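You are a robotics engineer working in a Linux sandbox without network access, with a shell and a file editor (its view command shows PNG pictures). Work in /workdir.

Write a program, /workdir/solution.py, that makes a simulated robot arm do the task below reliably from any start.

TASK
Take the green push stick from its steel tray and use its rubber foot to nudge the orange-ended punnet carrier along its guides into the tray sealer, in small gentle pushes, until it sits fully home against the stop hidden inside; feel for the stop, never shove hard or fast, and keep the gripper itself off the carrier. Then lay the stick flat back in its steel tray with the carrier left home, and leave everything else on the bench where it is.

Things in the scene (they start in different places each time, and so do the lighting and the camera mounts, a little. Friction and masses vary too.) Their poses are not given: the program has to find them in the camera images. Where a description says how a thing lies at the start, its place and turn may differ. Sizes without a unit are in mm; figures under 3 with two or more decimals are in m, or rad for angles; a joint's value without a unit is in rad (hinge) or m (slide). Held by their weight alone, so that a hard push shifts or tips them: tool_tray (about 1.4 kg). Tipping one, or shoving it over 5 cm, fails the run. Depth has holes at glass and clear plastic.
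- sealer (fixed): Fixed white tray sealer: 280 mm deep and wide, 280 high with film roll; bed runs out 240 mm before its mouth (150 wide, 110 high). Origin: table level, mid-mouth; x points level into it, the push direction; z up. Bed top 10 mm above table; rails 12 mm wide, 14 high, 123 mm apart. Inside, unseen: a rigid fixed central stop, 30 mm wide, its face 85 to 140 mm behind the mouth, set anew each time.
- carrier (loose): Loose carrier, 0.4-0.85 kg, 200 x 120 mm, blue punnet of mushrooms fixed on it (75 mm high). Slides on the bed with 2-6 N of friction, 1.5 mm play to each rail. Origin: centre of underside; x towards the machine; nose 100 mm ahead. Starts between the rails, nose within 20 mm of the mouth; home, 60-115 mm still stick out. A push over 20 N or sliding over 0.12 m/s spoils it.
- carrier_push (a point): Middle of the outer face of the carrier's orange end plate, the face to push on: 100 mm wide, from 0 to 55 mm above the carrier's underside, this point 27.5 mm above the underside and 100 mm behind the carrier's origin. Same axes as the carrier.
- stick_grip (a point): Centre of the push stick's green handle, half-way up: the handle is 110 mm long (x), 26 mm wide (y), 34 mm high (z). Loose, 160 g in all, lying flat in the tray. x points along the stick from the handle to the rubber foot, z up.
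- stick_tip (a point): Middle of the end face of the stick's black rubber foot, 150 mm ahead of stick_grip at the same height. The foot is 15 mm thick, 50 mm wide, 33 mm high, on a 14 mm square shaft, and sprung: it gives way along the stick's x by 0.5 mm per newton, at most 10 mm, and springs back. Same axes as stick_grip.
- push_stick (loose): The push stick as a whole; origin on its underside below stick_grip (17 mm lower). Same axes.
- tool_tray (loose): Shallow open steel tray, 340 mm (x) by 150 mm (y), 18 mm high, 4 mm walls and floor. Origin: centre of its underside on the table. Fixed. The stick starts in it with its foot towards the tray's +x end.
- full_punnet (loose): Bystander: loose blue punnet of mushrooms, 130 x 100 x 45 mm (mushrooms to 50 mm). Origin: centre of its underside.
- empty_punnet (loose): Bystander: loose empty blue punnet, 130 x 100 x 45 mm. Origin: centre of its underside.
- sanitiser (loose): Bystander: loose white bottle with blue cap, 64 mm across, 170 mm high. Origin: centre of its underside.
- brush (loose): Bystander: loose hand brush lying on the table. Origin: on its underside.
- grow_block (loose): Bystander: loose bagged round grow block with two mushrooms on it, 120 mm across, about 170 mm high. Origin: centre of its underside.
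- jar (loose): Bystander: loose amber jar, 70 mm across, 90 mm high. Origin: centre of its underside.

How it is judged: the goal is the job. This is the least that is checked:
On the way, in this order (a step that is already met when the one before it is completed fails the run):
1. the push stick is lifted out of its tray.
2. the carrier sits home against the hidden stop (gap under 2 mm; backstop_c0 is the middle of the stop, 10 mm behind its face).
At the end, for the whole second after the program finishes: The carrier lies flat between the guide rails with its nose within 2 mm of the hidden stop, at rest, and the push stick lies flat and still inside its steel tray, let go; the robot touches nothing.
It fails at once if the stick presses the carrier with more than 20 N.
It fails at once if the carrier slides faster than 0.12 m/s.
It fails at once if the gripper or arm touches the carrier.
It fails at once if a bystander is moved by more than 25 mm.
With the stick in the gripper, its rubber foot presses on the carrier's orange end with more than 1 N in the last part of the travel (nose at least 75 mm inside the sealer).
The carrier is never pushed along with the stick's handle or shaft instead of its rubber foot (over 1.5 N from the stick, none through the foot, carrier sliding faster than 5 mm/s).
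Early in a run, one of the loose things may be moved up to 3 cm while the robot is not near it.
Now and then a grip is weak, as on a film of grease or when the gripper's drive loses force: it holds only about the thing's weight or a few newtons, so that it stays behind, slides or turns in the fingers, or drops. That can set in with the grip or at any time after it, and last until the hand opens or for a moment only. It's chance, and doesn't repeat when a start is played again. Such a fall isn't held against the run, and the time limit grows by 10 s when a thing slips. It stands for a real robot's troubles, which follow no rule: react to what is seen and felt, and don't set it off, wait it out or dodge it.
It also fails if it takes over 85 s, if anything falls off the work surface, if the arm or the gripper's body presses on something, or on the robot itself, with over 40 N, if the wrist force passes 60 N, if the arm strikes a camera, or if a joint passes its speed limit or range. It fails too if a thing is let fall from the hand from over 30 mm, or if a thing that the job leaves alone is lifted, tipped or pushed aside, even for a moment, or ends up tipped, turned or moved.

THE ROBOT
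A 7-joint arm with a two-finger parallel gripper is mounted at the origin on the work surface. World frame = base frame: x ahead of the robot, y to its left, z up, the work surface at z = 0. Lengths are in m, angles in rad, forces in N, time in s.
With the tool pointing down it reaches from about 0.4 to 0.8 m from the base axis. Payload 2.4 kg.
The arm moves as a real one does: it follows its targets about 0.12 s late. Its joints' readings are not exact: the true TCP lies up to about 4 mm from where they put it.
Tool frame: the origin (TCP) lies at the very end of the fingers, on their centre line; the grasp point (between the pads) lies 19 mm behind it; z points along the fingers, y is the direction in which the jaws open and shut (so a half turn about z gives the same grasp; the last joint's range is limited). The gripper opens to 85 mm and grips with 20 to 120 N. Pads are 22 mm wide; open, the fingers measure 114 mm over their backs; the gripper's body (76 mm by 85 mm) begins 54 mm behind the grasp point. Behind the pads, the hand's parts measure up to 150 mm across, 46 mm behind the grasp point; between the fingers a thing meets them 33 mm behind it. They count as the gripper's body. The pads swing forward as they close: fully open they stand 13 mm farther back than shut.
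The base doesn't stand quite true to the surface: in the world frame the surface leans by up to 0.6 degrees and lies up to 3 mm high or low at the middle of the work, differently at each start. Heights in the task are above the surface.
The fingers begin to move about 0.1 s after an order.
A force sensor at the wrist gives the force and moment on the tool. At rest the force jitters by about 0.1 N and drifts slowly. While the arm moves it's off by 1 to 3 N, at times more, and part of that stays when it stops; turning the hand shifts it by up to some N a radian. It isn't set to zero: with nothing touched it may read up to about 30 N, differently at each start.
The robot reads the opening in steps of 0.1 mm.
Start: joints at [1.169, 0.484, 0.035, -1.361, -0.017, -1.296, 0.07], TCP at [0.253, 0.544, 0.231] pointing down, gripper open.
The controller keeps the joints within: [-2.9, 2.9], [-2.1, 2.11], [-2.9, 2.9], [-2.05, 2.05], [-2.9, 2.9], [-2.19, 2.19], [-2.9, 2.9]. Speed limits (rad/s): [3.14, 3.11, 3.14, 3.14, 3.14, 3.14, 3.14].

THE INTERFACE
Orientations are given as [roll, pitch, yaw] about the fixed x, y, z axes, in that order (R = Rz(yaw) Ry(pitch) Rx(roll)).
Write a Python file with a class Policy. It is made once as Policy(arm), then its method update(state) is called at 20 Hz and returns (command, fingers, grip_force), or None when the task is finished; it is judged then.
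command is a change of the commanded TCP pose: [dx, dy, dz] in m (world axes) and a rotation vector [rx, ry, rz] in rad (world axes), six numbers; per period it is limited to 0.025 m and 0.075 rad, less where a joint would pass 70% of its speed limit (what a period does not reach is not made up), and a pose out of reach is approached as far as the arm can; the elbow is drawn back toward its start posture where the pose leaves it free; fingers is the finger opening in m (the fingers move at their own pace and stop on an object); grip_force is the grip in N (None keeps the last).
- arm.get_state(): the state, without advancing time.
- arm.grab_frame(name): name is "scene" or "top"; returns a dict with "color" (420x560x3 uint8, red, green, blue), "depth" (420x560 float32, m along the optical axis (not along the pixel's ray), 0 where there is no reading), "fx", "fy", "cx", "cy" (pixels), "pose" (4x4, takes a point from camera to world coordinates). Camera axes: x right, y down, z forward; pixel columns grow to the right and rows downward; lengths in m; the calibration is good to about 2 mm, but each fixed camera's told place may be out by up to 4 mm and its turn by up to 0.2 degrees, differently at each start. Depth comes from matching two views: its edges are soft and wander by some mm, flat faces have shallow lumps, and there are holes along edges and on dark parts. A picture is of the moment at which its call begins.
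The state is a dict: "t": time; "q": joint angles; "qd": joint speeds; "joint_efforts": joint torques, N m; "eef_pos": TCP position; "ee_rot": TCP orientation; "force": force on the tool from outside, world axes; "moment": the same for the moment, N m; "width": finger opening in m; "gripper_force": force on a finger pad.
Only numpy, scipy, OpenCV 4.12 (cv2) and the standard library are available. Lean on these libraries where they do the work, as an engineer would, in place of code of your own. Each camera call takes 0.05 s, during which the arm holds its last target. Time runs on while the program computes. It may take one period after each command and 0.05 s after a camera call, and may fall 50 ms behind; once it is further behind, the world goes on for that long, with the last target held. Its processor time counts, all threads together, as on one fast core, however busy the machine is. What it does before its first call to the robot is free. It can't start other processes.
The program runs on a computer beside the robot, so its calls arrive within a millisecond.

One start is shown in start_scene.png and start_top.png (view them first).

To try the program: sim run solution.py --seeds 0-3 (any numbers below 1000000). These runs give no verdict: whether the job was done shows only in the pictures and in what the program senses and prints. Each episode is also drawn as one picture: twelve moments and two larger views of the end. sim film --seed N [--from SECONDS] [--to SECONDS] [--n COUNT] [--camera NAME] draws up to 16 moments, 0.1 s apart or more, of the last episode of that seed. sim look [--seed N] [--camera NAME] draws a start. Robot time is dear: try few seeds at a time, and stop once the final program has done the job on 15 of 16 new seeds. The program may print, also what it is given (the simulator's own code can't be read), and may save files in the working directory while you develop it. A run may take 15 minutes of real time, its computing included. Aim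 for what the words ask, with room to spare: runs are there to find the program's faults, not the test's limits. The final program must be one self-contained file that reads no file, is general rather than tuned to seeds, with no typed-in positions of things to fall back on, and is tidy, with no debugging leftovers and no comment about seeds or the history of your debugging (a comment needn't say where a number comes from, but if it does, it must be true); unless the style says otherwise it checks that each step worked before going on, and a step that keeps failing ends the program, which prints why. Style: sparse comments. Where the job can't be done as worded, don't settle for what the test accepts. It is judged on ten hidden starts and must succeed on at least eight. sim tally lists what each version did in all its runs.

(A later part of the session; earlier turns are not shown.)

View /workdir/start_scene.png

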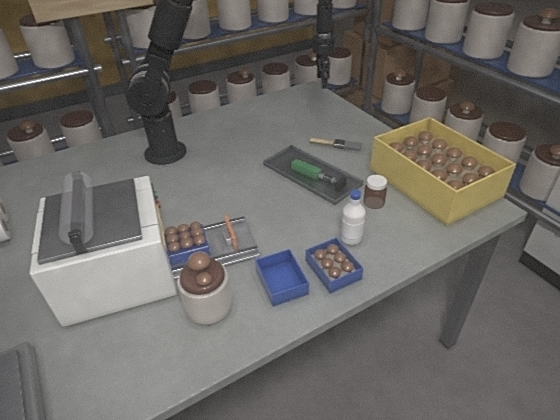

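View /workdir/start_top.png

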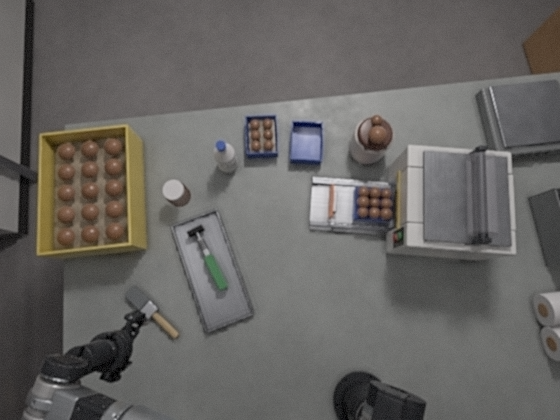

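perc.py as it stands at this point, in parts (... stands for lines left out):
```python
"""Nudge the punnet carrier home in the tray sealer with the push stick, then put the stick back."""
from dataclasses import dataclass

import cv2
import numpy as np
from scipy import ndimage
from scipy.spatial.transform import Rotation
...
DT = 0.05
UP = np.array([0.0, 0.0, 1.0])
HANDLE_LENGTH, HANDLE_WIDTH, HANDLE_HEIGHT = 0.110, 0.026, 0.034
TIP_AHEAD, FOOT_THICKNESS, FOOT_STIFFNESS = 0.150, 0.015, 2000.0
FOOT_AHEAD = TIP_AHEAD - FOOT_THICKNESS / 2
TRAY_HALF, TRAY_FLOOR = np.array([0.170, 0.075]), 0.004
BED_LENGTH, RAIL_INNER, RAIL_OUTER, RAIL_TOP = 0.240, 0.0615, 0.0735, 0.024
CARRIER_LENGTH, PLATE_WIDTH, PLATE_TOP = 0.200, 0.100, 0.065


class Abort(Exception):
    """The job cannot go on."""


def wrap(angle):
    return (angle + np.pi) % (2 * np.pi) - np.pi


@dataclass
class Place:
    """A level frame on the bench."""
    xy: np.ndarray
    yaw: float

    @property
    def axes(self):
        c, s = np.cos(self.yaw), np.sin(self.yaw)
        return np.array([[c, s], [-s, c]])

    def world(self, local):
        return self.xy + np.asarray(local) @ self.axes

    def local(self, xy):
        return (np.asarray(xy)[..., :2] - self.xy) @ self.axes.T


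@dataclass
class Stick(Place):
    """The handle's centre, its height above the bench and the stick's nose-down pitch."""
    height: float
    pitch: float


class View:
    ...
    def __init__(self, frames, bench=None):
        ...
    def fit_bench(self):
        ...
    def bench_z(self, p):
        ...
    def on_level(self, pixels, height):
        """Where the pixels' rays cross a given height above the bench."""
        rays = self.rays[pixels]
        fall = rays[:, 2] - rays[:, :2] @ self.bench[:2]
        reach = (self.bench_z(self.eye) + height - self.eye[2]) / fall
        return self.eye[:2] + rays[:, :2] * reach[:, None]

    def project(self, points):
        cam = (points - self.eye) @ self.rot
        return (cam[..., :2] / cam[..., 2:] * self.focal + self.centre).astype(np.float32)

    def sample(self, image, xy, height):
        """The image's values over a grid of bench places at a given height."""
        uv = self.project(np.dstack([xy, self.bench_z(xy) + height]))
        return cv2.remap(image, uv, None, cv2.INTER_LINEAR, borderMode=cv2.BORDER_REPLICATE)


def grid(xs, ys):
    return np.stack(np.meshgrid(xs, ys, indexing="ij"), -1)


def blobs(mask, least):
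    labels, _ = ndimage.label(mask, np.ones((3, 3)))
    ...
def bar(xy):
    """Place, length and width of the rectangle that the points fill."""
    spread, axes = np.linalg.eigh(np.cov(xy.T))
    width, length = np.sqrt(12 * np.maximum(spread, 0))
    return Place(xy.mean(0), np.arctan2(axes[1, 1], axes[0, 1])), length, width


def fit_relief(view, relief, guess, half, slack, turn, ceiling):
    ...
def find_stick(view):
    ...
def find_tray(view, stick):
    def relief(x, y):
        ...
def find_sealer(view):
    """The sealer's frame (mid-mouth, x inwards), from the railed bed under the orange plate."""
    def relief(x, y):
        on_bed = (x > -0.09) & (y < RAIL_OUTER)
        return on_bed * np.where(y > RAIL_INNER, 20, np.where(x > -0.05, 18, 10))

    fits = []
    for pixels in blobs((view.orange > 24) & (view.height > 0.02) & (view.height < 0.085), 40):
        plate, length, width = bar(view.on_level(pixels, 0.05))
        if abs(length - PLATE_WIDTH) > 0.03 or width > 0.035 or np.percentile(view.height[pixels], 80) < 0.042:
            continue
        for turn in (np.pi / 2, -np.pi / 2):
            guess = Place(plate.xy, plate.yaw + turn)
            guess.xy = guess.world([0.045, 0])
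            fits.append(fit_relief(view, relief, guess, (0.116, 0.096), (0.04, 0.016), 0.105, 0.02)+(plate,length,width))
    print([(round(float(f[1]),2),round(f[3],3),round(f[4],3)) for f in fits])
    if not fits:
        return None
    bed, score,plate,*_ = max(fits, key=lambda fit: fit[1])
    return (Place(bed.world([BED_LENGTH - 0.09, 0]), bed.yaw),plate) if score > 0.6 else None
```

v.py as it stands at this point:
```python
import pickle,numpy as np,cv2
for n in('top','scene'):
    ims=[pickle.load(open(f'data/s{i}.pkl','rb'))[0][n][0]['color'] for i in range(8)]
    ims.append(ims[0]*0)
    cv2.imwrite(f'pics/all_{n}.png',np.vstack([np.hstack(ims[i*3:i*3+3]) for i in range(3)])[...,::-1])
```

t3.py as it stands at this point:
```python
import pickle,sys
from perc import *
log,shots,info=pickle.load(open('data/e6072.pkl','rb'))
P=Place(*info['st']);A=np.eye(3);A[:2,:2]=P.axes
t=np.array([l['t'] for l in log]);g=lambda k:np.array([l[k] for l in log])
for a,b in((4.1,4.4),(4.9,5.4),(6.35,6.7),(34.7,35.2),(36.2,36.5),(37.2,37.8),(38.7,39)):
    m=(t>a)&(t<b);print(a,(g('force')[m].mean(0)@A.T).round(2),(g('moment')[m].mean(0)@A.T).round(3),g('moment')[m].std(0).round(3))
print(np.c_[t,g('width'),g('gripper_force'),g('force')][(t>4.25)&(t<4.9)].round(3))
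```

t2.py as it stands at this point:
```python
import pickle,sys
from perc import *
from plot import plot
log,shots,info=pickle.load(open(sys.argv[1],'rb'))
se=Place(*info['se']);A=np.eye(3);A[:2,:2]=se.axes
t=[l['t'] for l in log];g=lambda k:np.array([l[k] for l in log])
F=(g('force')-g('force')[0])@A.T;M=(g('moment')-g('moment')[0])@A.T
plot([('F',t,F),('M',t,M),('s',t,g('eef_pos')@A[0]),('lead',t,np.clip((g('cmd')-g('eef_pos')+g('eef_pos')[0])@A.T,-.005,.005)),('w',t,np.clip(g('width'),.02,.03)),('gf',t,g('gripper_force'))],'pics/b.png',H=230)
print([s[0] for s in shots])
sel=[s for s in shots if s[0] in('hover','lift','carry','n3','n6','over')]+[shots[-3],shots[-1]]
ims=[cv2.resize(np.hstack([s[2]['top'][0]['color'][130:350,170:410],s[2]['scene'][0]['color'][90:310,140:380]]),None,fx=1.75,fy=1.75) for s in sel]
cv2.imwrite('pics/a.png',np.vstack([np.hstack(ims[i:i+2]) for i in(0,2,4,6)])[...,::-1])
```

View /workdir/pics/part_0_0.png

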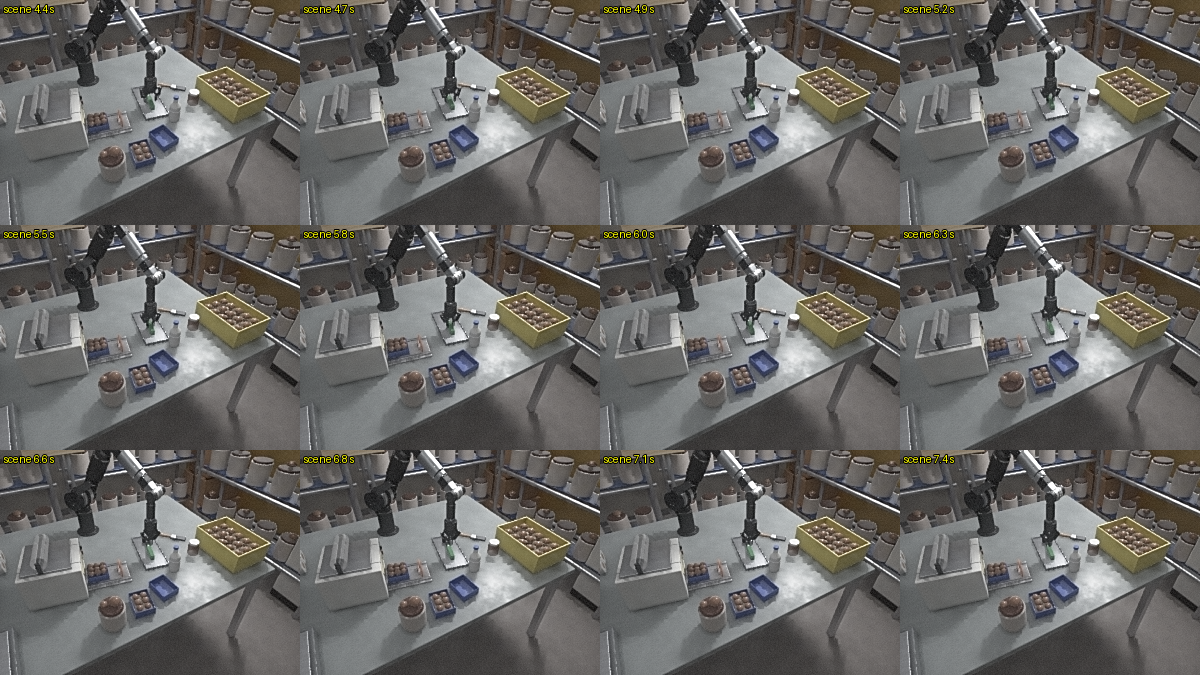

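```bash
cd /workdir; cat > solution.py <<'E'
"""Nudge the punnet carrier home in the tray sealer with the push stick, then put the stick back."""
from dataclasses import dataclass
from itertools import product

import cv2
import numpy as np
from scipy import ndimage
from scipy.optimize import least_squares
from scipy.spatial.transform import Rotation

cv2.setNumThreads(1)

DT = 0.05
UP = np.array([0.0, 0.0, 1.0])

HANDLE_LENGTH, HANDLE_WIDTH, HANDLE_HEIGHT = 0.110, 0.026, 0.034
TIP_AHEAD, FOOT_THICKNESS, FOOT_WIDTH, FOOT_STIFFNESS = 0.150, 0.015, 0.050, 2000.0
STICK_MIDDLE = (TIP_AHEAD - HANDLE_LENGTH / 2) / 2
TRAY_HALF, TRAY_WALL, TRAY_FLOOR = np.array([0.170, 0.075]), 0.004, 0.004
BED_LENGTH, RAIL_INNER, RAIL_OUTER = 0.240, 0.0615, 0.0735
CARRIER_LENGTH, CARRIER_TOP, PLATE_WIDTH, PLATE_TOP = 0.200, 0.085, 0.100, 0.065
STOP_NEAREST, STOP_FARTHEST = 0.085, 0.140

GRIP_AHEAD = 0.034  # of the handle's centre, near the balance point
GRIP_RISE = 0.010  # of the TCP above the stick's underside
TIP_REACH = TIP_AHEAD - GRIP_AHEAD
OPENING, FIRM_GRIP, LIGHT_GRIP = 0.056, 60.0, 20.0
CARRY_HEIGHT, PUSH_HEIGHT = 0.070, 0.027  # of the stick's underside
STANDOFF = 0.025
NUDGE, NUDGE_SPEED = 0.012, 0.025
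STOP_FORCE, PUSH_LIMIT = 10.5, 13.0
MAX_ROUNDS = 6


class Abort(Exception):
    """The job cannot go on."""


class Setback(Exception):
    """A step failed: put the stick down, look again and start a new round."""


def wrap(angle):
    return (angle + np.pi) % (2 * np.pi) - np.pi


def attitude(yaw, pitch):
    return Rotation.from_euler("ZY", [yaw, pitch])


@dataclass
class Place:
    """A level frame on the bench."""
    xy: np.ndarray
    yaw: float

    @property
    def axes(self):
        c, s = np.cos(self.yaw), np.sin(self.yaw)
        return np.array([[c, s], [-s, c]])

    def world(self, local):
        return self.xy + np.asarray(local) @ self.axes

    def local(self, xy):
        return (np.asarray(xy)[..., :2] - self.xy) @ self.axes.T

    def ahead(self, distance):
        return Place(self.world([distance, 0]), self.yaw)


@dataclass
class Stick(Place):
    """The handle's centre, its height above the bench and the stick's nose-down pitch."""
    height: float
    pitch: float


class View:
    """Averaged frames of one camera, with each pixel's place and height above the bench."""

    def __init__(self, frames, bench=None):
        f = frames[0]
        self.focal, self.centre = np.array([f["fx"], f["fy"]]), np.array([f["cx"], f["cy"]])
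        self.rot, self.eye = f["pose"][:3, :3], f["pose"][:3, 3]
        depths = np.stack([g["depth"] for g in frames])
        count = (depths > 0).sum(0, dtype=np.float32)
        depth = depths.sum(0) / np.maximum(count, 1)
        depth[count == 0] = np.nan
        v, u = np.indices(depth.shape, dtype=np.float32)
        rays = np.dstack([(u - f["cx"]) / f["fx"], (v - f["cy"]) / f["fy"], np.ones_like(u)])
        self.rays = cv2.transform(rays.astype(np.float32), self.rot)
        self.points = self.rays * depth[..., None] + self.eye.astype(np.float32)
        self.bench = self.fit_bench() if bench is None else bench
        self.height = (self.points[..., 2] - self.bench_z(self.points)).astype(np.float32)
        colour = sum(g["color"].astype(np.float32) for g in frames) / len(frames)
        r, g, b = cv2.split(cv2.GaussianBlur(colour, (0, 0), 0.6))
        self.grey = (r + g + b) / 3
        self.green = (g - np.maximum(r, b)) / (self.grey + 10)
        self.orange = (r - g > 24) & (g > b) & (self.height > 0.02) & (self.height < 0.085)

    def fit_bench(self):
        p = self.points[::4, ::4].reshape(-1, 3).astype(float)
        p = p[(np.abs(p[:, 2]) < 0.025) & (np.hypot(p[:, 0], p[:, 1]) < 0.85)]
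        a = np.c_[p[:, :2], np.ones(len(p))]
        plane = np.array([0, 0, np.median(p[:, 2])])
        for band in (0.012, 0.007, 0.005, 0.004):
            near = np.abs(a @ plane - p[:, 2]) < band
            plane = np.linalg.lstsq(a[near], p[near, 2], rcond=None)[0]
        return plane

    def bench_z(self, p):
        return p[..., 0] * self.bench[0] + p[..., 1] * self.bench[1] + self.bench[2]

    def above(self, xy, height):
        return np.r_[xy, self.bench_z(xy) + height]

    def on_level(self, pixels, height):
        """Where the pixels' rays cross a given height above the bench."""
        rays = self.rays[pixels]
        fall = rays[:, 2] - rays[:, :2] @ self.bench[:2]
        reach = (self.bench_z(self.eye) + height - self.eye[2]) / fall
        return self.eye[:2] + rays[:, :2] * reach[:, None]

    def sample(self, image, xy, height):
        """The image's values over a grid of bench places at a given height."""
        cam = (np.dstack([xy, self.bench_z(xy) + height]) - self.eye) @ self.rot
        uv = (cam[..., :2] / cam[..., 2:] * self.focal + self.centre).astype(np.float32)
        return cv2.remap(image, uv, None, cv2.INTER_LINEAR, borderMode=cv2.BORDER_REPLICATE)


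def grid(xs, ys):
    return np.stack(np.meshgrid(xs, ys, indexing="ij"), -1)


def blobs(mask, least):
    """Pixel indices of the mask's connected parts, largest first."""
    labels, _ = ndimage.label(mask, np.ones((3, 3)))
    parts = ndimage.value_indices(labels, ignore_value=0).values()
    return sorted((p for p in parts if len(p[0]) >= least), key=lambda p: -len(p[0]))


def bar(xy):
    """Place, length and width of the rectangle that the points fill."""
    spread, axes = np.linalg.eigh(np.cov(xy.T))
    width, length = np.sqrt(12 * np.maximum(spread, 0))
    return Place(xy.mean(0), np.arctan2(axes[1, 1], axes[0, 1])), length, width


def fit_relief(view, relief, guess, half, slack, turn, ceiling):
    """Slide and turn a model height map over the measured one; return the best score and place."""
    image = 1000 * np.clip(np.nan_to_num(view.height), 0, ceiling)
    best = guess
    for cell, reach, turns in ((0.004, slack, np.arange(-turn, turn + 0.01, 0.035)),
                               (0.002, (0.008, 0.008), np.arange(-0.03, 0.031, 0.004))):
        n = np.ceil(np.array(half) / cell).astype(int)
        m = np.ceil(np.array(reach) / cell).astype(int)
        inner, outer = (grid(*(np.arange(-k, k + 1) * cell for k in size)) for size in (n, n + m))
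        model = relief(inner[..., 0], np.abs(inner[..., 1])).astype(np.float32)
        model = cv2.GaussianBlur(model, (0, 0), 0.003 / cell)
        fits = []
        for yaw in best.yaw + turns:
            trial = Place(best.xy, yaw)
            patch = view.sample(image, trial.world(outer), 0.7 * ceiling)
            scores = cv2.matchTemplate(patch, model, cv2.TM_CCOEFF_NORMED)
            peak = np.unravel_index(scores.argmax(), scores.shape)
            fits.append((scores[peak], Place(trial.world((peak - m) * cell), yaw)))
        score, best = max(fits, key=lambda fit: fit[0])
    return score, best


def find_stick(view):
    """The stick at rest, from its green handle and the black foot beyond one end of it."""
    foot_ahead = TIP_AHEAD - FOOT_THICKNESS / 2
    around = grid(np.arange(-0.024, 0.025, 0.002) + foot_ahead, np.arange(-0.04, 0.041, 0.002))
    for pixels in blobs((view.green > 0.13) & (view.height < 0.13), 100):
        height = np.percentile(view.height[pixels], 80) - HANDLE_HEIGHT / 2
        handle, length, width = bar(view.on_level(pixels, height))
        if not 0.8 < length / HANDLE_LENGTH < 1.25 or width > 0.055:
            continue
        feet = []
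        for side in (1, -1):
            xy = handle.world(side * around)
            grey = view.sample(view.grey, xy, height)
            darkest = cv2.blur(grey, (15, 5)).min()
            feet.append((darkest, xy, grey <= darkest + 0.3 * (np.percentile(grey, 70) - darkest)))
        darkest, xy, dark = min(feet, key=lambda foot: foot[0])
        if darkest > 0.6 * np.median(view.grey[pixels]):
            continue
        ahead = xy[dark].mean(0) - handle.xy
        foot_top = view.sample(view.height, xy, height)[dark]
        foot_top = foot_top[np.isfinite(foot_top)]
        fall = height + HANDLE_HEIGHT / 2 - np.percentile(foot_top, 85) if len(foot_top) > 20 else 0.0
        return Stick(handle.xy, np.arctan2(ahead[1], ahead[0]), height, np.arctan2(fall, foot_ahead))
    return None


def find_tray(view, stick):
    def relief(x, y):
        inset = np.minimum(TRAY_HALF[0] - np.abs(x), TRAY_HALF[1] - y)
        return np.where(inset < 0, 0, np.where(inset <= TRAY_WALL, 18, 4))

    score, tray = fit_relief(view, relief, stick.ahead(STICK_MIDDLE), TRAY_HALF + 0.016, (0.08, 0.06), 0.42, 0.012)
    return tray if score > 0.35 else None


def find_sealer(view):
    """The sealer's frame (mid-mouth, x inwards), from the railed bed under the orange plate."""
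    bed_end = -0.09

    def relief(x, y):
        on_bed = (x > bed_end) & (y < RAIL_OUTER)
        return on_bed * np.where(y > RAIL_INNER, 20, np.where(x > bed_end + 0.04, 18, 10))

    fits = [(0, None)]
    for pixels in blobs(view.orange, 30):
        plate, length, width = bar(view.on_level(pixels, 0.05))
        if abs(length - PLATE_WIDTH) < 0.03 and width < 0.035 and np.percentile(view.height[pixels], 80) > 0.042:
            for turn in (np.pi / 2, -np.pi / 2):
                guess = Place(plate.xy, plate.yaw + turn).ahead(0.045)
                fits.append(fit_relief(view, relief, guess, (0.116, 0.096), (0.05, 0.016), 0.105, 0.02))
    score, bed = max(fits, key=lambda fit: fit[0])
    return bed.ahead(BED_LENGTH + bed_end) if score > 0.72 else None


def find_plate(view, sealer):
    """The sealer-frame x of the carrier's push face: the outermost orange bar across the bed."""
    faces = []
    for pixels in blobs(view.orange, 25):
        local = sealer.local(view.on_level(pixels, 0.05))
        x, y = np.median(local, 0)
        along, across = np.sqrt(12) * local.std(0)
        if -BED_LENGTH - 0.02 < x < -0.03 and abs(y) < 0.03 and along < 0.035 and across > 0.05:
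            faces.append(x - 0.004)
    return min(faces, default=None)


def handle_offset(view, grip, rot):
    """The least shift (in the stick's axes), pitch and yaw about the grip that fit the handle to the green seen.

    `grip` is the expected middle of the handle between the pads. Hidden parts count for nothing.
    """
    pixels = np.nonzero((view.green > 0.2) & (view.height > 0.010))
    near = np.linalg.norm(view.points[pixels] - grip, axis=1) < 0.14
    if near.sum() < 25:
        return None
    points, rays = view.points[pixels][near], view.rays[pixels][near]
    depth_slack = np.linspace(-0.012, 0.004, 5)[:, None, None]
    local = (points + depth_slack * rays - grip) @ rot.as_matrix()
    half = np.array([HANDLE_LENGTH, HANDLE_WIDTH, HANDLE_HEIGHT]) / 2
    prior = np.array([0.15, 0.15, 0.4, 0.01, 0.02])

    def residuals(p):
        moved = (local - p[:3]) @ attitude(p[4], p[3]).as_matrix() + [GRIP_AHEAD, 0, 0]
        outside = np.linalg.norm(np.maximum(np.abs(moved) - half, 0), axis=-1).min(0)
        return np.r_[0.002 * np.sqrt(2 * np.hypot(1, outside / 0.002) - 2), prior * p]

    return least_squares(residuals, np.zeros(5), x_scale=[1, 1, 1, 15, 15], ftol=1e-3, max_nfev=25).x


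def lies_in_tray(stick, tray):
    ends = stick.world([[x, y * FOOT_WIDTH / 2] for x in (-HANDLE_LENGTH / 2, TIP_AHEAD) for y in (-1, 1)])
    flat = abs(stick.pitch) < 0.06 and abs(stick.height - TRAY_FLOOR - HANDLE_HEIGHT / 2) < 0.007
    return flat and (np.abs(tray.local(ends)) < TRAY_HALF).all()


def find_obstacles(view, stick, sealer):
    """Rows of x, y, height and the berth to give: wide, since a loose thing may shift after the look."""
    points, height = view.points[::2, ::2], view.height[::2, ::2]
    on_stick = (np.abs(stick.ahead(STICK_MIDDLE).local(points)) < [0.115, 0.035]).all(-1)
    on_bed = (np.abs(sealer.ahead(-BED_LENGTH / 2).local(points)) < [BED_LENGTH / 2, RAIL_OUTER]).all(-1)
    keep = (height > 0.04) & (height < 0.3) & ~on_stick & ~on_bed
    return np.c_[points[keep][:, :2], height[keep], np.full(keep.sum(), 0.04)]


def plan_carry(start, goal, obstacles):
    """The lowest of a few arcs that take the gripped stick from one place to another, and its height."""
    turn, chord = wrap(goal.yaw - start.yaw), goal.xy - start.xy
    side = np.array([-chord[1], chord[0]])
    obstacles = obstacles[np.linalg.norm(obstacles[:, :2] - start.xy - chord / 2, axis=1)
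                          < 0.2 + 0.6 * np.linalg.norm(chord)]
    heights, berth = obstacles[:, 2], obstacles[:, 3]
    half = np.array([(TIP_AHEAD + HANDLE_LENGTH / 2) / 2, FOOT_WIDTH / 2])
    options = []
    for bulge, early in product((0, 0.2, -0.2), (0, 0.8, -0.8)):
        def arc(s, bulge=bulge, early=early):
            return Place(start.xy + s * chord + bulge * np.sin(np.pi * s) * side,
                         start.yaw + turn * (s + early * s * (1 - s)))

        height = CARRY_HEIGHT
        for place in map(arc, np.linspace(0, 1, 16)):
            local = place.local(obstacles)
            to_stick = np.linalg.norm(np.maximum(np.abs(local - [STICK_MIDDLE - GRIP_AHEAD, 0]) - half, 0), axis=1)
            to_hand = np.linalg.norm(np.maximum(np.abs(local) - [0.04, 0.075], 0), axis=1)
            height = max(height, heights[to_stick < berth].max(initial=0) + 0.02,
                         heights[to_hand < berth].max(initial=0) - 0.02)
        options.append((height + 0.02 * abs(bulge) + 0.002 * abs(early), height, arc))
    _, height, arc = min(options, key=lambda option: option[0])
    return arc, height


class Policy:
    """Runs the job as a generator that yields one command per control period."""

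    def __init__(self, arm):
        self.arm = arm
        self.state = arm.get_state()
        self.target = np.r_[self.state["eef_pos"], self.state["ee_rot"][2], 0.0]  # x, y, z, yaw, pitch
        self.lookout = self.target.copy()
        self.fingers, self.grip_force = OPENING, FIRM_GRIP
        self.held_width = None
        self.flip = 0.0  # the hand's yaw less the stick's
        self.benches = {}
        self.top = self.stick = self.tray = self.sealer = self.obstacles = None
        self.face = self.home_face = None
        self.steps = self.job()

    def update(self, state):
        self.state = state
        try:
            return next(self.steps), self.fingers, self.grip_force
        except StopIteration:
            print("Done: the carrier is home and the stick is back in its tray.")
        except Abort as why:
            print(f"Stopped: {why}.")
        return None

    # The job

    def job(self):
        for _ in range(MAX_ROUNDS):
            self.survey()
            if self.finished():
                return
            try:
                yield from self.pick_up()
                if self.home_face is None:
                    yield from self.bring_to_carrier()
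                    yield from self.push_home()
                yield from self.put_back()
            except Setback as why:
                print(f"Setback at {self.state['t']:.1f} s: {why}.")
                yield from self.recover()
            yield from self.withdraw()
        self.survey()
        if not self.finished():
            raise Abort(f"the job is still not done after {MAX_ROUNDS} rounds")

    def finished(self):
        return self.home_face is not None and lies_in_tray(self.stick, self.tray)

    def survey(self):
        for _ in range(3):
            self.top = self.look("top", 3)
            self.stick = find_stick(self.top)
            self.tray = self.tray or (self.stick and find_tray(self.top, self.stick))
            self.sealer = self.sealer or find_sealer(self.top)
            self.face = self.sealer and find_plate(self.top, self.sealer)
            found = {"stick": self.stick, "tray": self.tray, "sealer": self.sealer, "carrier": self.face}
            missing = [name for name, thing in found.items() if thing is None]
            if not missing:
                break
        else:
            raise Abort(f"cannot see the {missing[0]}")
        self.obstacles = find_obstacles(self.top, self.stick, self.sealer)
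        if self.home_face is not None and self.face < self.home_face - 0.015:
            print("The carrier is no longer home.")
            self.home_face = None

    def pick_up(self):
        stick = self.stick
        pitch = stick.pitch if abs(stick.pitch) > 0.04 else 0.0
        rot = attitude(stick.yaw, pitch)
        height = max(stick.height, HANDLE_HEIGHT / 2)
        grip = self.top.above(stick.xy, height) + rot.apply([GRIP_AHEAD, 0, 0])
        tcp = grip + rot.apply([0, 0, GRIP_RISE - HANDLE_HEIGHT / 2])
        back = rot.apply(UP)
        self.flip = self.choose_flip()
        angles = [stick.yaw + self.flip, pitch * np.cos(self.flip)]
        before = handle_offset(self.look("scene", 2), grip, rot)

        yield from self.move(np.r_[tcp[:2], self.lookout[2], angles])
        yield from self.move(np.r_[tcp + 0.09 * back, angles])
        yield from self.wait(0.15)
        after = handle_offset(self.look("scene", 2), grip, rot)
        if before is not None and after is not None:
            if np.linalg.norm((after - before)[:2]) > 0.007 or abs((after - before)[4]) > 0.15:
                raise Setback("the stick has moved since it was seen")
        yield from self.move(np.r_[tcp + 0.032 * back, angles], speed=0.15)
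        short = yield from self.feel(-back, 0.032, speed=0.018, limit=5.0)
        if short is not None:
            if short > 0.010:
                raise Setback("the fingers met something on the way down")
            yield from self.shift(0.003 * back)

        self.fingers, self.grip_force = 0.0, FIRM_GRIP
        yield from self.wait(0.65)
        width = self.state["width"]
        self.held_width = width
        if not HANDLE_WIDTH - 0.005 < width < HANDLE_WIDTH + 0.004:
            raise Setback(f"the fingers closed to {1000 * width:.0f} mm, not on the handle's sides")
        lifted = self.top.above(tcp[:2], CARRY_HEIGHT + GRIP_RISE)
        yield from self.move(np.r_[lifted, angles[0], 0.0], speed=0.12)
        yield from self.wait(0.2)
        self.check_grip()

    def choose_flip(self):
        """Of the grasps half a turn apart, the one that keeps the last joint farthest from its limits."""
        places = [self.stick, self.tray]
        if self.home_face is None:
            places.insert(1, self.sealer.ahead(self.face - TIP_REACH))
        twists = np.array([np.arctan2(p.xy[1], p.xy[0]) for p in places]) - np.unwrap([p.yaw for p in places])
        return min(np.pi * np.arange(-3, 4), key=lambda flip: np.abs(twists - flip).max())

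    def bring_to_carrier(self):
        face = find_plate(self.look("top"), self.sealer)
        if face is not None:
            self.face = face
        start = self.sealer.ahead(self.face - STANDOFF - TIP_REACH)
        yield from self.carry(start)
        self.check_grip()
        yield from self.set_height(PUSH_HEIGHT, speed=0.08)
        yield from self.wait(0.2)

    def push_home(self):
        """Nudge until two presses in a row meet firm resistance at the same depth."""
        inward = np.r_[self.sealer.axes[0], self.top.bench[:2] @ self.sealer.axes[0]]
        seats = self.check_grip()
        zero = yield from self.mean_force()
        gap, last_stop = STANDOFF - NUDGE / 2, None
        for _ in range(25):
            force = yield from self.press(inward, gap + NUDGE, zero)
            tip = self.sealer.local(self.state["eef_pos"])[0] + TIP_REACH - force / FOOT_STIFFNESS
            self.face = max(self.face, tip)
            gap = 0.002 + 2 * max(force, 0) / FOOT_STIFFNESS
            yield from self.shift(-gap * inward, speed=0.06)
            yield from self.wait(0.1)
            seats = self.check_grip(seats)
            zero = zero + np.clip((yield from self.mean_force(3)) - zero, -1.0, 1.0)

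            depth = tip + CARRIER_LENGTH
            if depth > STOP_FARTHEST + 0.025:
                raise Setback("no stop was felt within the carrier's travel")
            if force < STOP_FORCE - 1.5:
                last_stop = None
            elif last_stop is None or abs(tip - last_stop) > 0.001:
                last_stop = tip
            elif depth < STOP_NEAREST - 0.015:
                raise Setback("the push is blocked short of the stop")
            else:
                print(f"Stop felt with {force:.1f} N, nose about {1000 * depth:.0f} mm inside the mouth.")
                self.home_face = tip
                yield from self.shift((gap - STANDOFF - 0.005) * inward, speed=0.08)
                return
        raise Setback("the carrier does not come home")

    def press(self, inward, distance, zero):
        """One nudge, slowing so that the force, with the travel still under way, stays below the limit."""
        steps = [0.0] * 3
        for _ in range(round(3.0 / DT)):
            force = (zero - self.state["force"]) @ inward
            if force > STOP_FORCE or sum(steps) >= distance:
                break
            if np.linalg.norm(self.state["force"] - zero + force * inward) > 10:
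                raise Setback("the stick is caught on something")
            room = (PUSH_LIMIT - force) / FOOT_STIFFNESS - sum(steps[-3:])
            steps.append(np.clip(room, 0, NUDGE_SPEED * DT))
            yield from self.command(self.target + np.r_[steps[-1] * inward, 0, 0])
        yield from self.wait(0.15)
        return (zero - (yield from self.mean_force(2))) @ inward

    def put_back(self):
        yield from self.carry(self.tray.ahead(GRIP_AHEAD - STICK_MIDDLE))
        yield from self.set_down(TRAY_FLOOR + 0.016)

    def carry(self, goal):
        start = Place(self.target[:2].copy(), self.target[3] - self.flip)
        outline = self.sealer.world(grid(self.face + np.arange(0.005, CARRIER_LENGTH, 0.015),
                                         np.linspace(-0.06, 0.06, 7)).reshape(-1, 2))
        carrier = np.c_[outline, np.tile([CARRIER_TOP, 0.015], (len(outline), 1))]
        arc, height = plan_carry(start, goal, np.r_[self.obstacles, carrier])
        yield from self.set_height(height, speed=0.12)
        yield from self.follow(
            lambda s: np.r_[self.top.above(arc(s).xy, height + GRIP_RISE), arc(s).yaw + self.flip, 0.0], speed=0.22)
        yield from self.wait(0.2)

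    def set_down(self, creep_from):
        """Lower the stick until it bears weight, and let go. A light grip lets a tilted stick settle level."""
        self.held_width = None
        if self.stick_height() > creep_from:
            try:
                yield from self.set_height(creep_from, speed=0.07)
            except Setback:
                yield from self.shift(0.004 * UP)
        self.grip_force = LIGHT_GRIP
        if self.state["width"] > 0.005:
            short = yield from self.feel(-UP, self.stick_height() + 0.003, speed=0.011, limit=6.0)
            if short is None and self.state["width"] > 0.005:
                print("The stick is down at bench level without a firm contact.")
        self.fingers = OPENING
        yield from self.wait(0.5)

    def recover(self):
        gripping = self.held_width is not None and self.state["width"] > 0.005
        self.held_width = None
        yield from self.halt()
        if gripping:
            x, y = self.sealer.local(self.target)
            if abs(y) < 0.03 and x + TIP_REACH > self.face - STANDOFF / 2:
                yield from self.shift(np.r_[-STANDOFF * self.sealer.axes[0], 0], speed=0.06, limit=25.0)
            yield from self.set_down(0.034)

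    def withdraw(self):
        pose = self.target.copy()
        pose[2] = max(pose[2], self.lookout[2])
        try:
            yield from self.move(pose, limit=25.0)
            self.fingers = OPENING
            yield from self.move(self.lookout, speed=0.4, limit=25.0)
        except Setback as why:
            raise Abort(f"{why} while withdrawing") from why
        yield from self.wait(0.1)

    # Sensing

    def look(self, name, shots=1):
        view = View([self.arm.grab_frame(name) for _ in range(shots)], self.benches.get(name))
        self.benches[name] = view.bench
        return view

    def check_grip(self, seats=None):
        """Check by camera that the stick is level in the fingers and, given earlier seats, has not slid back."""
        rot = attitude(self.target[3] - self.flip, 0.0)
        grip = self.state["eef_pos"] + (HANDLE_HEIGHT / 2 - GRIP_RISE) * UP
        seats = dict(seats or {})
        for name in ("scene", "top"):
            offset = handle_offset(self.look(name), grip, rot)
            if offset is None:
                continue
            slide, _, rise, pitch, _ = offset
            if abs(pitch) > 0.16 or rise < -0.016 or abs(slide) > 0.02 or slide < seats.setdefault(name, slide) - 0.006:
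                raise Setback(f"the stick has slipped in the fingers ({1000 * slide:.0f} mm along, "
                              f"{1000 * rise:.0f} mm up, {np.degrees(pitch):.0f} degrees nose down)")
            break
        return seats

    def stick_height(self):
        return self.target[2] - self.top.bench_z(self.target) - GRIP_RISE

    def mean_force(self, periods=4):
        readings = []
        for _ in range(periods):
            yield from self.command(self.target)
            readings.append(self.state["force"])
        return np.mean(readings, axis=0)

    # Motion

    def command(self, pose):
        turn = attitude(*pose[3:]) * attitude(*self.target[3:]).inv()
        step = np.r_[pose[:3] - self.target[:3], turn.as_rotvec()]
        self.target = np.array(pose)
        yield step
        if self.held_width is not None and abs(self.state["width"] - self.held_width) > 0.004:
            raise Setback("the handle has left the fingers")

    def wait(self, seconds):
        for _ in range(round(seconds / DT)):
            yield from self.command(self.target)

    def halt(self):
        """Take back the travel that the arm has not made yet."""
        pose = self.target.copy()
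        pose[:3] += np.clip(self.state["eef_pos"] - pose[:3], -0.014, 0.014)
        yield from self.command(pose)
        yield from self.wait(0.2)

    def follow(self, path, speed, limit=12.0):
        """Ease along path(0..1), stopping on a sudden change of force."""
        rates = np.diff([path(s) for s in np.linspace(0, 1, 11)], axis=0) * 10
        seconds = np.pi / 2 * max(np.linalg.norm(rates[:, :3], axis=1).max() / speed, np.abs(rates[:, 3:]).max() / 1.2)
        if seconds < 1e-3:
            return
        level = self.state["force"]
        for phase in np.linspace(0, np.pi, max(int(np.ceil(seconds / DT)), 4) + 1)[1:]:
            yield from self.command(path((1 - np.cos(phase)) / 2))
            if np.linalg.norm(self.state["force"] - level) > limit:
                yield from self.halt()
                raise Setback("something is in the way")
            level = level + 0.04 * (self.state["force"] - level)
        if np.linalg.norm(self.state["eef_pos"] - self.target[:3]) > 0.03:
            raise Abort("the arm cannot reach its target")

    def move(self, pose, speed=0.3, limit=12.0):
        start = self.target.copy()
        yield from self.follow(lambda s: start + s * (pose - start), speed, limit)

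    def shift(self, offset, speed=0.05, limit=20.0):
        yield from self.move(self.target + np.r_[offset, 0, 0], speed, limit)

    def set_height(self, height, speed):
        yield from self.shift((height - self.stick_height()) * UP, speed, limit=12.0)

    def feel(self, direction, distance, speed, limit):
        """Creep until something pushes back; return the distance still to go then, or None if nothing did."""
        yield from self.wait(0.1)
        zero = yield from self.mean_force(3)
        start = self.target.copy()
        for gone in np.linspace(0, distance, max(int(np.ceil(distance / speed / DT)), 1) + 1)[1:]:
            yield from self.command(start + np.r_[gone * direction, 0, 0])
            if (zero - self.state["force"]) @ direction > limit:
                yield from self.halt()
                return distance - (self.target - start)[:3] @ direction
        yield from self.wait(0.1)
        return None
E
cat > t4.py <<'E'
import pickle,time
from solution import *
np.set_printoptions(precision=1,suppress=True)
sc=np.array([1e3,1e3,1e3,57.3,57.3])
for i in range(8):
    fr=pickle.load(open(f'data/s{i}.pkl','rb'))[0]
    v=View(fr['top'][:3]);s=find_stick(v);tr=find_tray(v,s);se=find_sealer(v);f=find_plate(v,se)
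    rot=attitude(s.yaw,0);g=v.above(s.xy,s.height)+rot.apply([GRIP_AHEAD,0,0])
    ob=find_obstacles(v,s,se);t=time.process_time();arc,h=plan_carry(s.ahead(GRIP_AHEAD),se.ahead(f-STANDOFF-TIP_REACH),ob);t=time.process_time()-t
    print(i,round(s.height,4),round(s.pitch,3),round(f,4),lies_in_tray(s,tr),len(ob),h,arc.__defaults__,round(t,3))
    for n in('top','scene'):
        print('   ',n,[handle_offset(View(fr[n][k:k+2]),g,rot)*sc for k in (0,2)],handle_offset(View(fr[n][:2]),g+rot.apply([.02,.02,0]),rot)*sc)
log,shots,info=pickle.load(open('data/e6072.pkl','rb'))
for tag,st,fr in shots[2:-1]:
  for n in fr:
    v=View(fr[n]);rot=attitude(st['ee_rot'][2],0);g=st['eef_pos']+.007*UP+rot.apply([.014,0,0]);t=time.process_time()
    o=[handle_offset(v,g+rot.apply([d,0,0]),attitude(st['ee_rot'][2],p)) for d,p in((0,0),(.01,0),(0,-.25))]
    print(tag,n,[None if k is None else k*sc for k in o],round((time.process_time()-t)/3,3))
E
python3 t4.py
```

```text
0 0.021 0.028 -0.197 True 8417 0.07 (0, 0) 0.005
    top [array([ 0. ,  0. ,  0.2,  0.2, -0. ]), array([ 0. ,  0.1,  0.3,  0.5, -0. ])] [-16.6 -18.1   0.5   0.4  -0.1]
    scene [array([ 1.9, -0. ,  4.9,  3.2, -0. ]), array([ 0.7, -0. ,  2.6,  2.3, -0. ])] [ -8.7 -11.1   4.4   3.2   0.5]
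1 0.0201 0.005 -0.1969 True 7949 0.27446876049041746 (0, 0) 0.008
    top [array([ 0. , -0.8, -0. ,  0. ,  0.2]), array([-0. ,  0.4,  0.1,  0.3,  1.4])] [-16.6 -18.8   0.5  -1.1   1.7]
    scene [array([ 0. , -2.4,  0. ,  0. ,  0. ]), array([ 0. , -2.8,  0. , -0. ,  0.5])] [  0.6 -21.4  -0.   -0.    1.5]
2 0.0199 0.017 -0.2069 True 8286 0.07 (0, 0) 0.006
    top [array([-0. , -0. ,  1. , -0.1,  0. ]), array([-0. , -0.1,  0.9, -0.2,  0. ])] [-16.5 -18.3   1.    0.9   1.3]
    scene [array([0., 0., 0., 0., 0.]), array([0., 0., 0., 0., 0.])] [-13.9 -17.1   0.3  -0.5   0.6]
3 0.0207 0.035 -0.193 True 7584 0.07 (0, 0) 0.007
    top [array([ 0. , -0. ,  0.2,  1.2,  0. ]), array([ 0. , -0.2,  0. ,  0.1,  0. ])] [-17.1 -18.7   0.6   8.7   1.8]
    scene [array([ 0.5,  0.6,  1.8,  0.7, -1.8]), array([-0.4, -0. ,  2.9,  1.6, -3.2])] [-18.7 -19.4   1.5   1.3  -1.7]
4 0.0197 0.007 -0.189 True 7962 0.07 (0, 0) 0.006
    top [array([ 0. ,  0. ,  0.2,  0.7, -0. ]), array([ 0.1, -0. ,  0.6,  1.2, -0. ])] [-14.7 -17.2   0.7  -0.1   0.2]
    scene [array([ 2.5,  0.1,  3.6,  5.7, -0.1]), array([ 1.8,  0.3,  5.3,  2.8, -0.1])] [-16.4 -17.4   3.5   5.7   0.4]
5 0.0206 0.018 -0.2169 True 8225 0.07 (0, 0) 0.006
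    top [array([ 0. , -0.3,  0.1,  0.7,  0.1]), array([ 0. , -0.9,  0.1,  0.4,  0.2])] [-17.8 -19.2   0.3   0.5   1.1]
    scene [array([-1.3, -9.8,  2.6,  0.9, -8.2]), array([-0.7, -4.6,  3.2, -0.7, -3. ])] [-20.5 -28.6   2.5   0.3  -7. ]
6 0.0214 0.034 -0.193 True 8183 0.07 (0, 0) 0.006
    top [array([0., 0., 0., 0., 0.]), array([0. , 0. , 0.9, 0.1, 0. ])] [-14.9 -17.8   0.5  -1.6   0.6]
    scene [array([ 0. ,  0.1,  0. ,  0. , -0. ]), array([-2.2, -0.8,  0. ,  0.1, -3.2])] [ -9.2 -13.   -0.   -1.2   3.3]
7 0.02 0.021 -0.189 True 7977 0.07 (0, 0) 0.005
    top [array([0. , 0. , 0.5, 0.5, 0. ]), array([-0. ,  0. ,  0.7, -0.1, -0. ])] [-17.7 -18.    0.5   1.    1.7]
    scene [array([0.9, 3.4, 3.5, 2.2, 1.4]), array([0.1, 5.1, 3.8, 0.4, 1.1])] [ -7.5 -16.3   3.    2.2   1.4]
grasp top [array([-64. ,  -1.2,  17.1,  86.3,   3.3]), array([-73.9,  -1.2,  16.8,  86.5,   3.5]), array([-32.3,  -0.9,  58.7, -35.6,  -0.6])] 0.008
grasp scene [None, None, None] 0.0
lift top [array([-64.5,   0.3,  17.4,  87. ,   0.1]), array([-10. ,   4.7,  -1.8,  26.7,   3.7]), array([-25.9,  -0.1,  51. , -34.9,  -3.3])] 0.006
lift scene [array([ 0.1,  2.4,  0. ,  0. , -2. ]), array([ 0.1,  2. ,  0. ,  0. , -2.1]), array([ 0.1,  2.3,  0.2,  0.2, -3. ])] 0.002
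carry top [None, None, None] 0.0
carry scene [array([ -3.4,   5.6,   7.4, -15.3,   0.7]), array([-13.8,   4.4,   5.8, -14.1,  -0.3]), array([-2.2,  4.1,  6.6,  0. , -0.7])] 0.007
low top [None, None, None] 0.0
low scene [array([-2.4,  0. , -3.9, -1.1, -0.7]), array([-12.3,   0. ,  -3.9,  -1.1,  -0.6]), array([-3.1,  0.1, -4.6, -1.9, -2.1])] 0.004
n0 top [None, None, None] 0.0
n0 scene [array([-1.7, -1.6, -5.3,  8.8, -3.9]), array([-6.7, -1.9, -6. ,  8.7, -3.9]), array([-3.6, -2.6, -6.3, 15.5, -5.3])] 0.005
n3 top [None, None, None] 0.0
n3 scene [array([ 1.5,  7. ,  2.6,  1.4, -8.1]), array([ 1.1,  5.6,  2.3,  1.5, -8.2]), array([ 4.6,  6.9,  1.9, 14.6, -8.9])] 0.005
n6 top [array([-62.9,  -7.6,   0. ,  61.9,   6.2]), array([-19.5,  -3.2,   0.1,  21.4,   4.5]), array([-15.5,  -1.6,   2.1,  38.5,   7.4])] 0.007
n6 scene [array([ 0.4, -0.7,  2. , -3.5, -0.1]), array([-1.6, -0.7,  2.3, -3.4, -0.1]), array([ 0.3, -0.6,  2.9,  1. ,  0.1])] 0.005
n8 top [array([ 0.3, -2.2,  3.4,  7.8,  0.3]), array([-9.4, -2.2,  3.3,  7.8,  0.3]), array([ 1.7, -2. ,  5.1, 20.6,  0.4])] 0.004
n8 scene [array([0., 0., 0., 0., 0.]), array([0., 0., 0., 0., 0.]), array([ 0. , -1.2,  0. ,  3.2,  0. ])] 0.002
n9 top [array([-0. , -1.9,  1.4,  9.9,  0.4]), array([-9.8, -2.1,  1.5,  9.9,  0.3]), array([ 1. , -2.1,  3.4, 22.4,  0.3])] 0.004
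n9 scene [array([ 1.1,  3.2,  2.5,  2.1, -7.9]), array([ 1. ,  1.9,  1.8,  3.3, -7.9]), array([ 4.5,  3.4,  2.8, 11.4, -7.7])] 0.005
over top [array([ 5.7,  3.5, 11.9, 18. ,  4.5]), array([-74.5,   0.8,  -0.3,  75.5,  15.6]), array([-29.9,  -2. ,  64.1, -38.6,  -0.4])] 0.007
over scene [None, None, None] 0.0
```

```bash
cd /workdir; python3 - <<'E'
import re
s=open('solution.py').read()
a=s.index('def handle_offset');b=s.index('def lies_in_tray')
s=s[:a]+'''def handle_pixels(view, grip, rot):
    """The outline in the image of a handle gripped at `grip`, and the green pixels in or near it."""
    corners = np.array(list(product((-0.5, 0.5), repeat=3))) * [HANDLE_LENGTH, HANDLE_WIDTH, HANDLE_HEIGHT]
    outline = cv2.convexHull(view.project(grip + rot.apply(corners - [GRIP_AHEAD, 0, 0])))[:, 0]
    v, u = np.nonzero(view.green > 0.22)
    pixels = np.c_[u, v].astype(float)
    outside = np.array([-cv2.pointPolygonTest(outline, tuple(p), True) for p in pixels]) * view.pixel_size(grip)
    near = outside < 0.05
    return outline, pixels[near], outside[near]


def handle_seat(view, grip, rot):
    """How far the green strays from the handle's expected outline, and how far its tail lies back and aside."""
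    outline, pixels, outside = handle_pixels(view, grip, rot)
    if len(pixels) < 30:
        return None
    ends = view.project(grip + rot.apply([[0, 0, 0], [-0.1, 0, 0]]))
    back = (ends[1] - ends[0]) / np.linalg.norm(ends[1] - ends[0])
    aside = np.array([-back[1], back[0]])
    size = view.pixel_size(grip)
    along = (pixels @ back - (outline @ back).max()) * size
    rear = np.sort(along)[-8:].mean()
    tail = pixels[along > rear - 0.025]
    return np.sort(outside)[-8], np.array([rear, (tail.mean(0) - ends[0]) @ aside * size])


def handle_shift(before, after, grip, rot):
    """How far green shows, in a later view, from where it was; parts newly hidden count for nothing."""
    old, new = (handle_pixels(view, grip, rot)[1] for view in (before, after))
    if min(len(old), len(new)) < 30:
        return 0.0
    return np.percentile(KDTree(old).query(new)[0], 97) * after.pixel_size(grip)


'''+s[b:]
s=s.replace('from scipy.optimize import least_squares','from scipy.spatial import KDTree')
s=s.replace('''    def sample(self, image, xy, height):
        """The image's values over a grid of bench places at a given height."""
        cam = (np.dstack([xy, self.bench_z(xy) + height]) - self.eye) @ self.rot
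        uv = (cam[..., :2] / cam[..., 2:] * self.focal + self.centre).astype(np.float32)
''','''    def project(self, points):
        cam = (points - self.eye) @ self.rot
        return (cam[..., :2] / cam[..., 2:] * self.focal + self.centre).astype(np.float32)

    def pixel_size(self, point):
        return (point - self.eye) @ self.rot[:, 2] / self.focal[0]

    def sample(self, image, xy, height):
        """The image's values over a grid of bench places at a given height."""
        uv = self.project(np.dstack([xy, self.bench_z(xy) + height]))
''')
s=s.replace('''before = handle_offset(self.look("scene", 2), grip, rot)''','''before = self.look("scene", 2)''')
a=s.index('        after = handle_offset');b=s.index('        yield from self.move(np.r_[tcp + 0.032')
s=s[:a]+'''        if handle_shift(before, self.look("scene", 2), grip, rot) > 0.0065:
            raise Setback("the stick has moved since it was seen")
'''+s[b:]
s=s.replace('tcp + 0.09 * back','tcp + 0.10 * back')
a=s.index('    def check_grip');b=s.index('    def stick_height')
s=s[:a]+'''    def check_grip(self, tails=None):
        """Check by camera that the handle sits in the fingers as taken; return where its tail was first seen."""
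        rot = attitude(self.target[3] - self.flip, 0.0)
        grip = self.state["eef_pos"] + (HANDLE_HEIGHT / 2 - GRIP_RISE) * UP
        tails = dict(tails or {})
        for name in ("scene", "top"):
            seat = handle_seat(self.look(name), grip, rot)
            if seat is not None:
                stray, tail = seat
                back, aside = tail - tails.setdefault(name, tail)
                if stray > 0.016 or back > 0.007 or abs(aside) > 0.010:
                    raise Setback(f"the stick has slipped about {1000 * max(stray, back, abs(aside)):.0f} mm "
                                  "in the fingers")
                break
        return tails

'''+s[b:]
s=s.replace('seats = self.check_grip()','tails = self.check_grip()').replace('seats = self.check_grip(seats)','tails = self.check_grip(tails)')
s=s.replace('def find_obstacles(view, stick, sealer):','def find_obstacles(view, stick, sealer, hand):')
s=s.replace('''    keep = (height > 0.04) & (height < 0.3) & ~on_stick & ~on_bed
''','''    on_hand = (np.linalg.norm(points[..., :2] - hand[:2], axis=-1) < 0.12) & (height > 0.1)
    keep = (height > 0.04) & (height < 0.3) & ~on_stick & ~on_bed & ~on_hand
''')
s=s.replace('find_obstacles(self.top, self.stick, self.sealer)','find_obstacles(self.top, self.stick, self.sealer, self.lookout)')
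open('solution.py','w').write(s)
E
cat > t4.py <<'E'
import pickle,time
from solution import *
np.set_printoptions(precision=1,suppress=True)
ims=[]
def show(fr,v,g,rot):
    o,p,_=handle_pixels(v,g,rot);c=o.mean(0).astype(int);im=fr['color'][...,::-1].copy()
    im=cv2.resize(im,None,fx=4,fy=4,interpolation=cv2.INTER_NEAREST)
    for q in p: cv2.circle(im,tuple((q*4+2).astype(int)),1,(255,0,255),-1)
    cv2.polylines(im,[(o*4+2).astype(np.int32)],True,(0,0,255),1)
    ims.append(im[c[1]*4-120:c[1]*4+120,c[0]*4-120:c[0]*4+120])
f2=lambda k:None if k is None else np.r_[k[0],k[1]]*1e3
for i in range(8):
    fr=pickle.load(open(f'data/s{i}.pkl','rb'))[0]
    v=View(fr['top'][:3]);s=find_stick(v);tr=find_tray(v,s);se=find_sealer(v);f=find_plate(v,se)
    rot=attitude(s.yaw,0);g=v.above(s.xy,s.height)+rot.apply([GRIP_AHEAD,0,0])
    ob=find_obstacles(v,s,se,np.array([.253,.544]));arc,h=plan_carry(s.ahead(GRIP_AHEAD),se.ahead(f-STANDOFF-TIP_REACH),ob)
    a,b=View(fr['scene'][:2]),View(fr['scene'][2:]);show(fr['scene'][0],a,g,rot)
    print(i,h,arc.__defaults__,handle_shift(a,b,g,rot),f2(handle_seat(a,g,rot)),f2(handle_seat(b,g,rot)))
log,shots,info=pickle.load(open('data/e6072.pkl','rb'))
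for tag,st,fr in shots[2:-1]:
  for n in fr:
    v=View(fr[n]);rot=attitude(st['ee_rot'][2],0);g=st['eef_pos']+.007*UP+rot.apply([.014,0,0]);show(fr[n][0],v,g,rot)
    print(tag,n,[f2(handle_seat(v,g+rot.apply([d,0,0]),attitude(st['ee_rot'][2],p))) for d,p in((0,0),(.01,0),(0,-.25))])
cv2.imwrite('pics/a.png',np.vstack([np.hstack(ims[i:i+7]) for i in range(0,28,7)]))
E
python3 t4.py
```

View /workdir/pics/a.png

```text
0 0.07 (0, 0) 0.0033259447494075776 [ -8.9 -55.1  -3.7] [ -9.  -53.9  -3.2]
1 0.07 (0, 0) 0.0 None None
2 0.07 (0, 0) 0.0 [ -4.8 -12.7   4.1] [ -4.8 -12.7   3.8]
3 0.07 (0, 0) 0.0 [  0.1 -11.6   2.8] [  0.3 -11.6   2.8]
4 0.07 (0, 0) 0.0 [ -5.1 -28.3 -10.3] [ -5.1 -28.3 -10.4]
5 0.07 (0, 0) 0.0 [-5.2 -9.4  0.5] [-5.2 -9.4  0.7]
6 0.07 (0, 0) 0.0 None None
7 0.07 (0, 0) 0.0 [ -0.6 -14.6   7.4] [ -0.6 -14.7   7.7]
grasp top [array([-3.4, -7.5,  3.9]), array([1.7, 3.2, 3.9]), array([-0.2, -7.2,  7.2])]
grasp scene [None, None, None]
lift top [array([-3.5, -8. ,  4.6]), array([1.1, 2.8, 4.6]), array([ 0.5, -7.5,  8. ])]
lift scene [None, None, None]
carry top [None, None, None]
carry scene [array([ -6.2, -22.9,   9.6]), array([ -5.8, -14.9,   9.5]), array([ -8.9, -15.4,  -3.5])]
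low top [None, None, None]
low scene [array([ -8.1, -85.3,   8. ]), array([ -9.2, -77. ,   8. ]), array([ -7.6, -76.4,   9.6])]
n0 top [None, None, None]
n0 scene [array([ -6.4, -61.6,   5.4]), array([ -6.5, -53.3,   5.4]), array([ -4.8, -53.8,   2.4])]
n3 top [None, None, None]
n3 scene [array([ -7.8, -21.9,   7.1]), array([ -7.2, -13.6,   7.1]), array([ -6.5, -15.2,  -6.8])]
n6 top [array([-3.7, -3.7, -3. ]), array([ 4.6,  6.2, -3. ]), array([-5. , -4.9,  0.2])]
n6 scene [array([ -6.6, -19.1,   9.5]), array([ -5.9, -10.7,   9.4]), array([ -5.7, -12.9,  -4.2])]
n8 top [array([-2.1, -3.2, -2.8]), array([ 4.8,  6.6, -2.8]), array([-3.7, -4.2,  0.3])]
n8 scene [array([ -8.7, -20.5,   9. ]), array([ -7.5, -12. ,   9. ]), array([ -9. , -14.6,  -4.1])]
n9 top [array([-2.8, -2.9, -2.4]), array([ 5.4,  7. , -2.5]), array([-3.6, -3.8,  0.6])]
n9 scene [array([ -8.2, -19.1,   8.4]), array([ -6.2, -10.7,   8.4]), array([ -7.5, -13.2,  -5.4])]
over top [array([-3.3, -7.8,  4.7]), array([1.2, 2.9, 4.7]), array([ 0.9, -7.3,  8.1])]
over scene [None, None, None]
```

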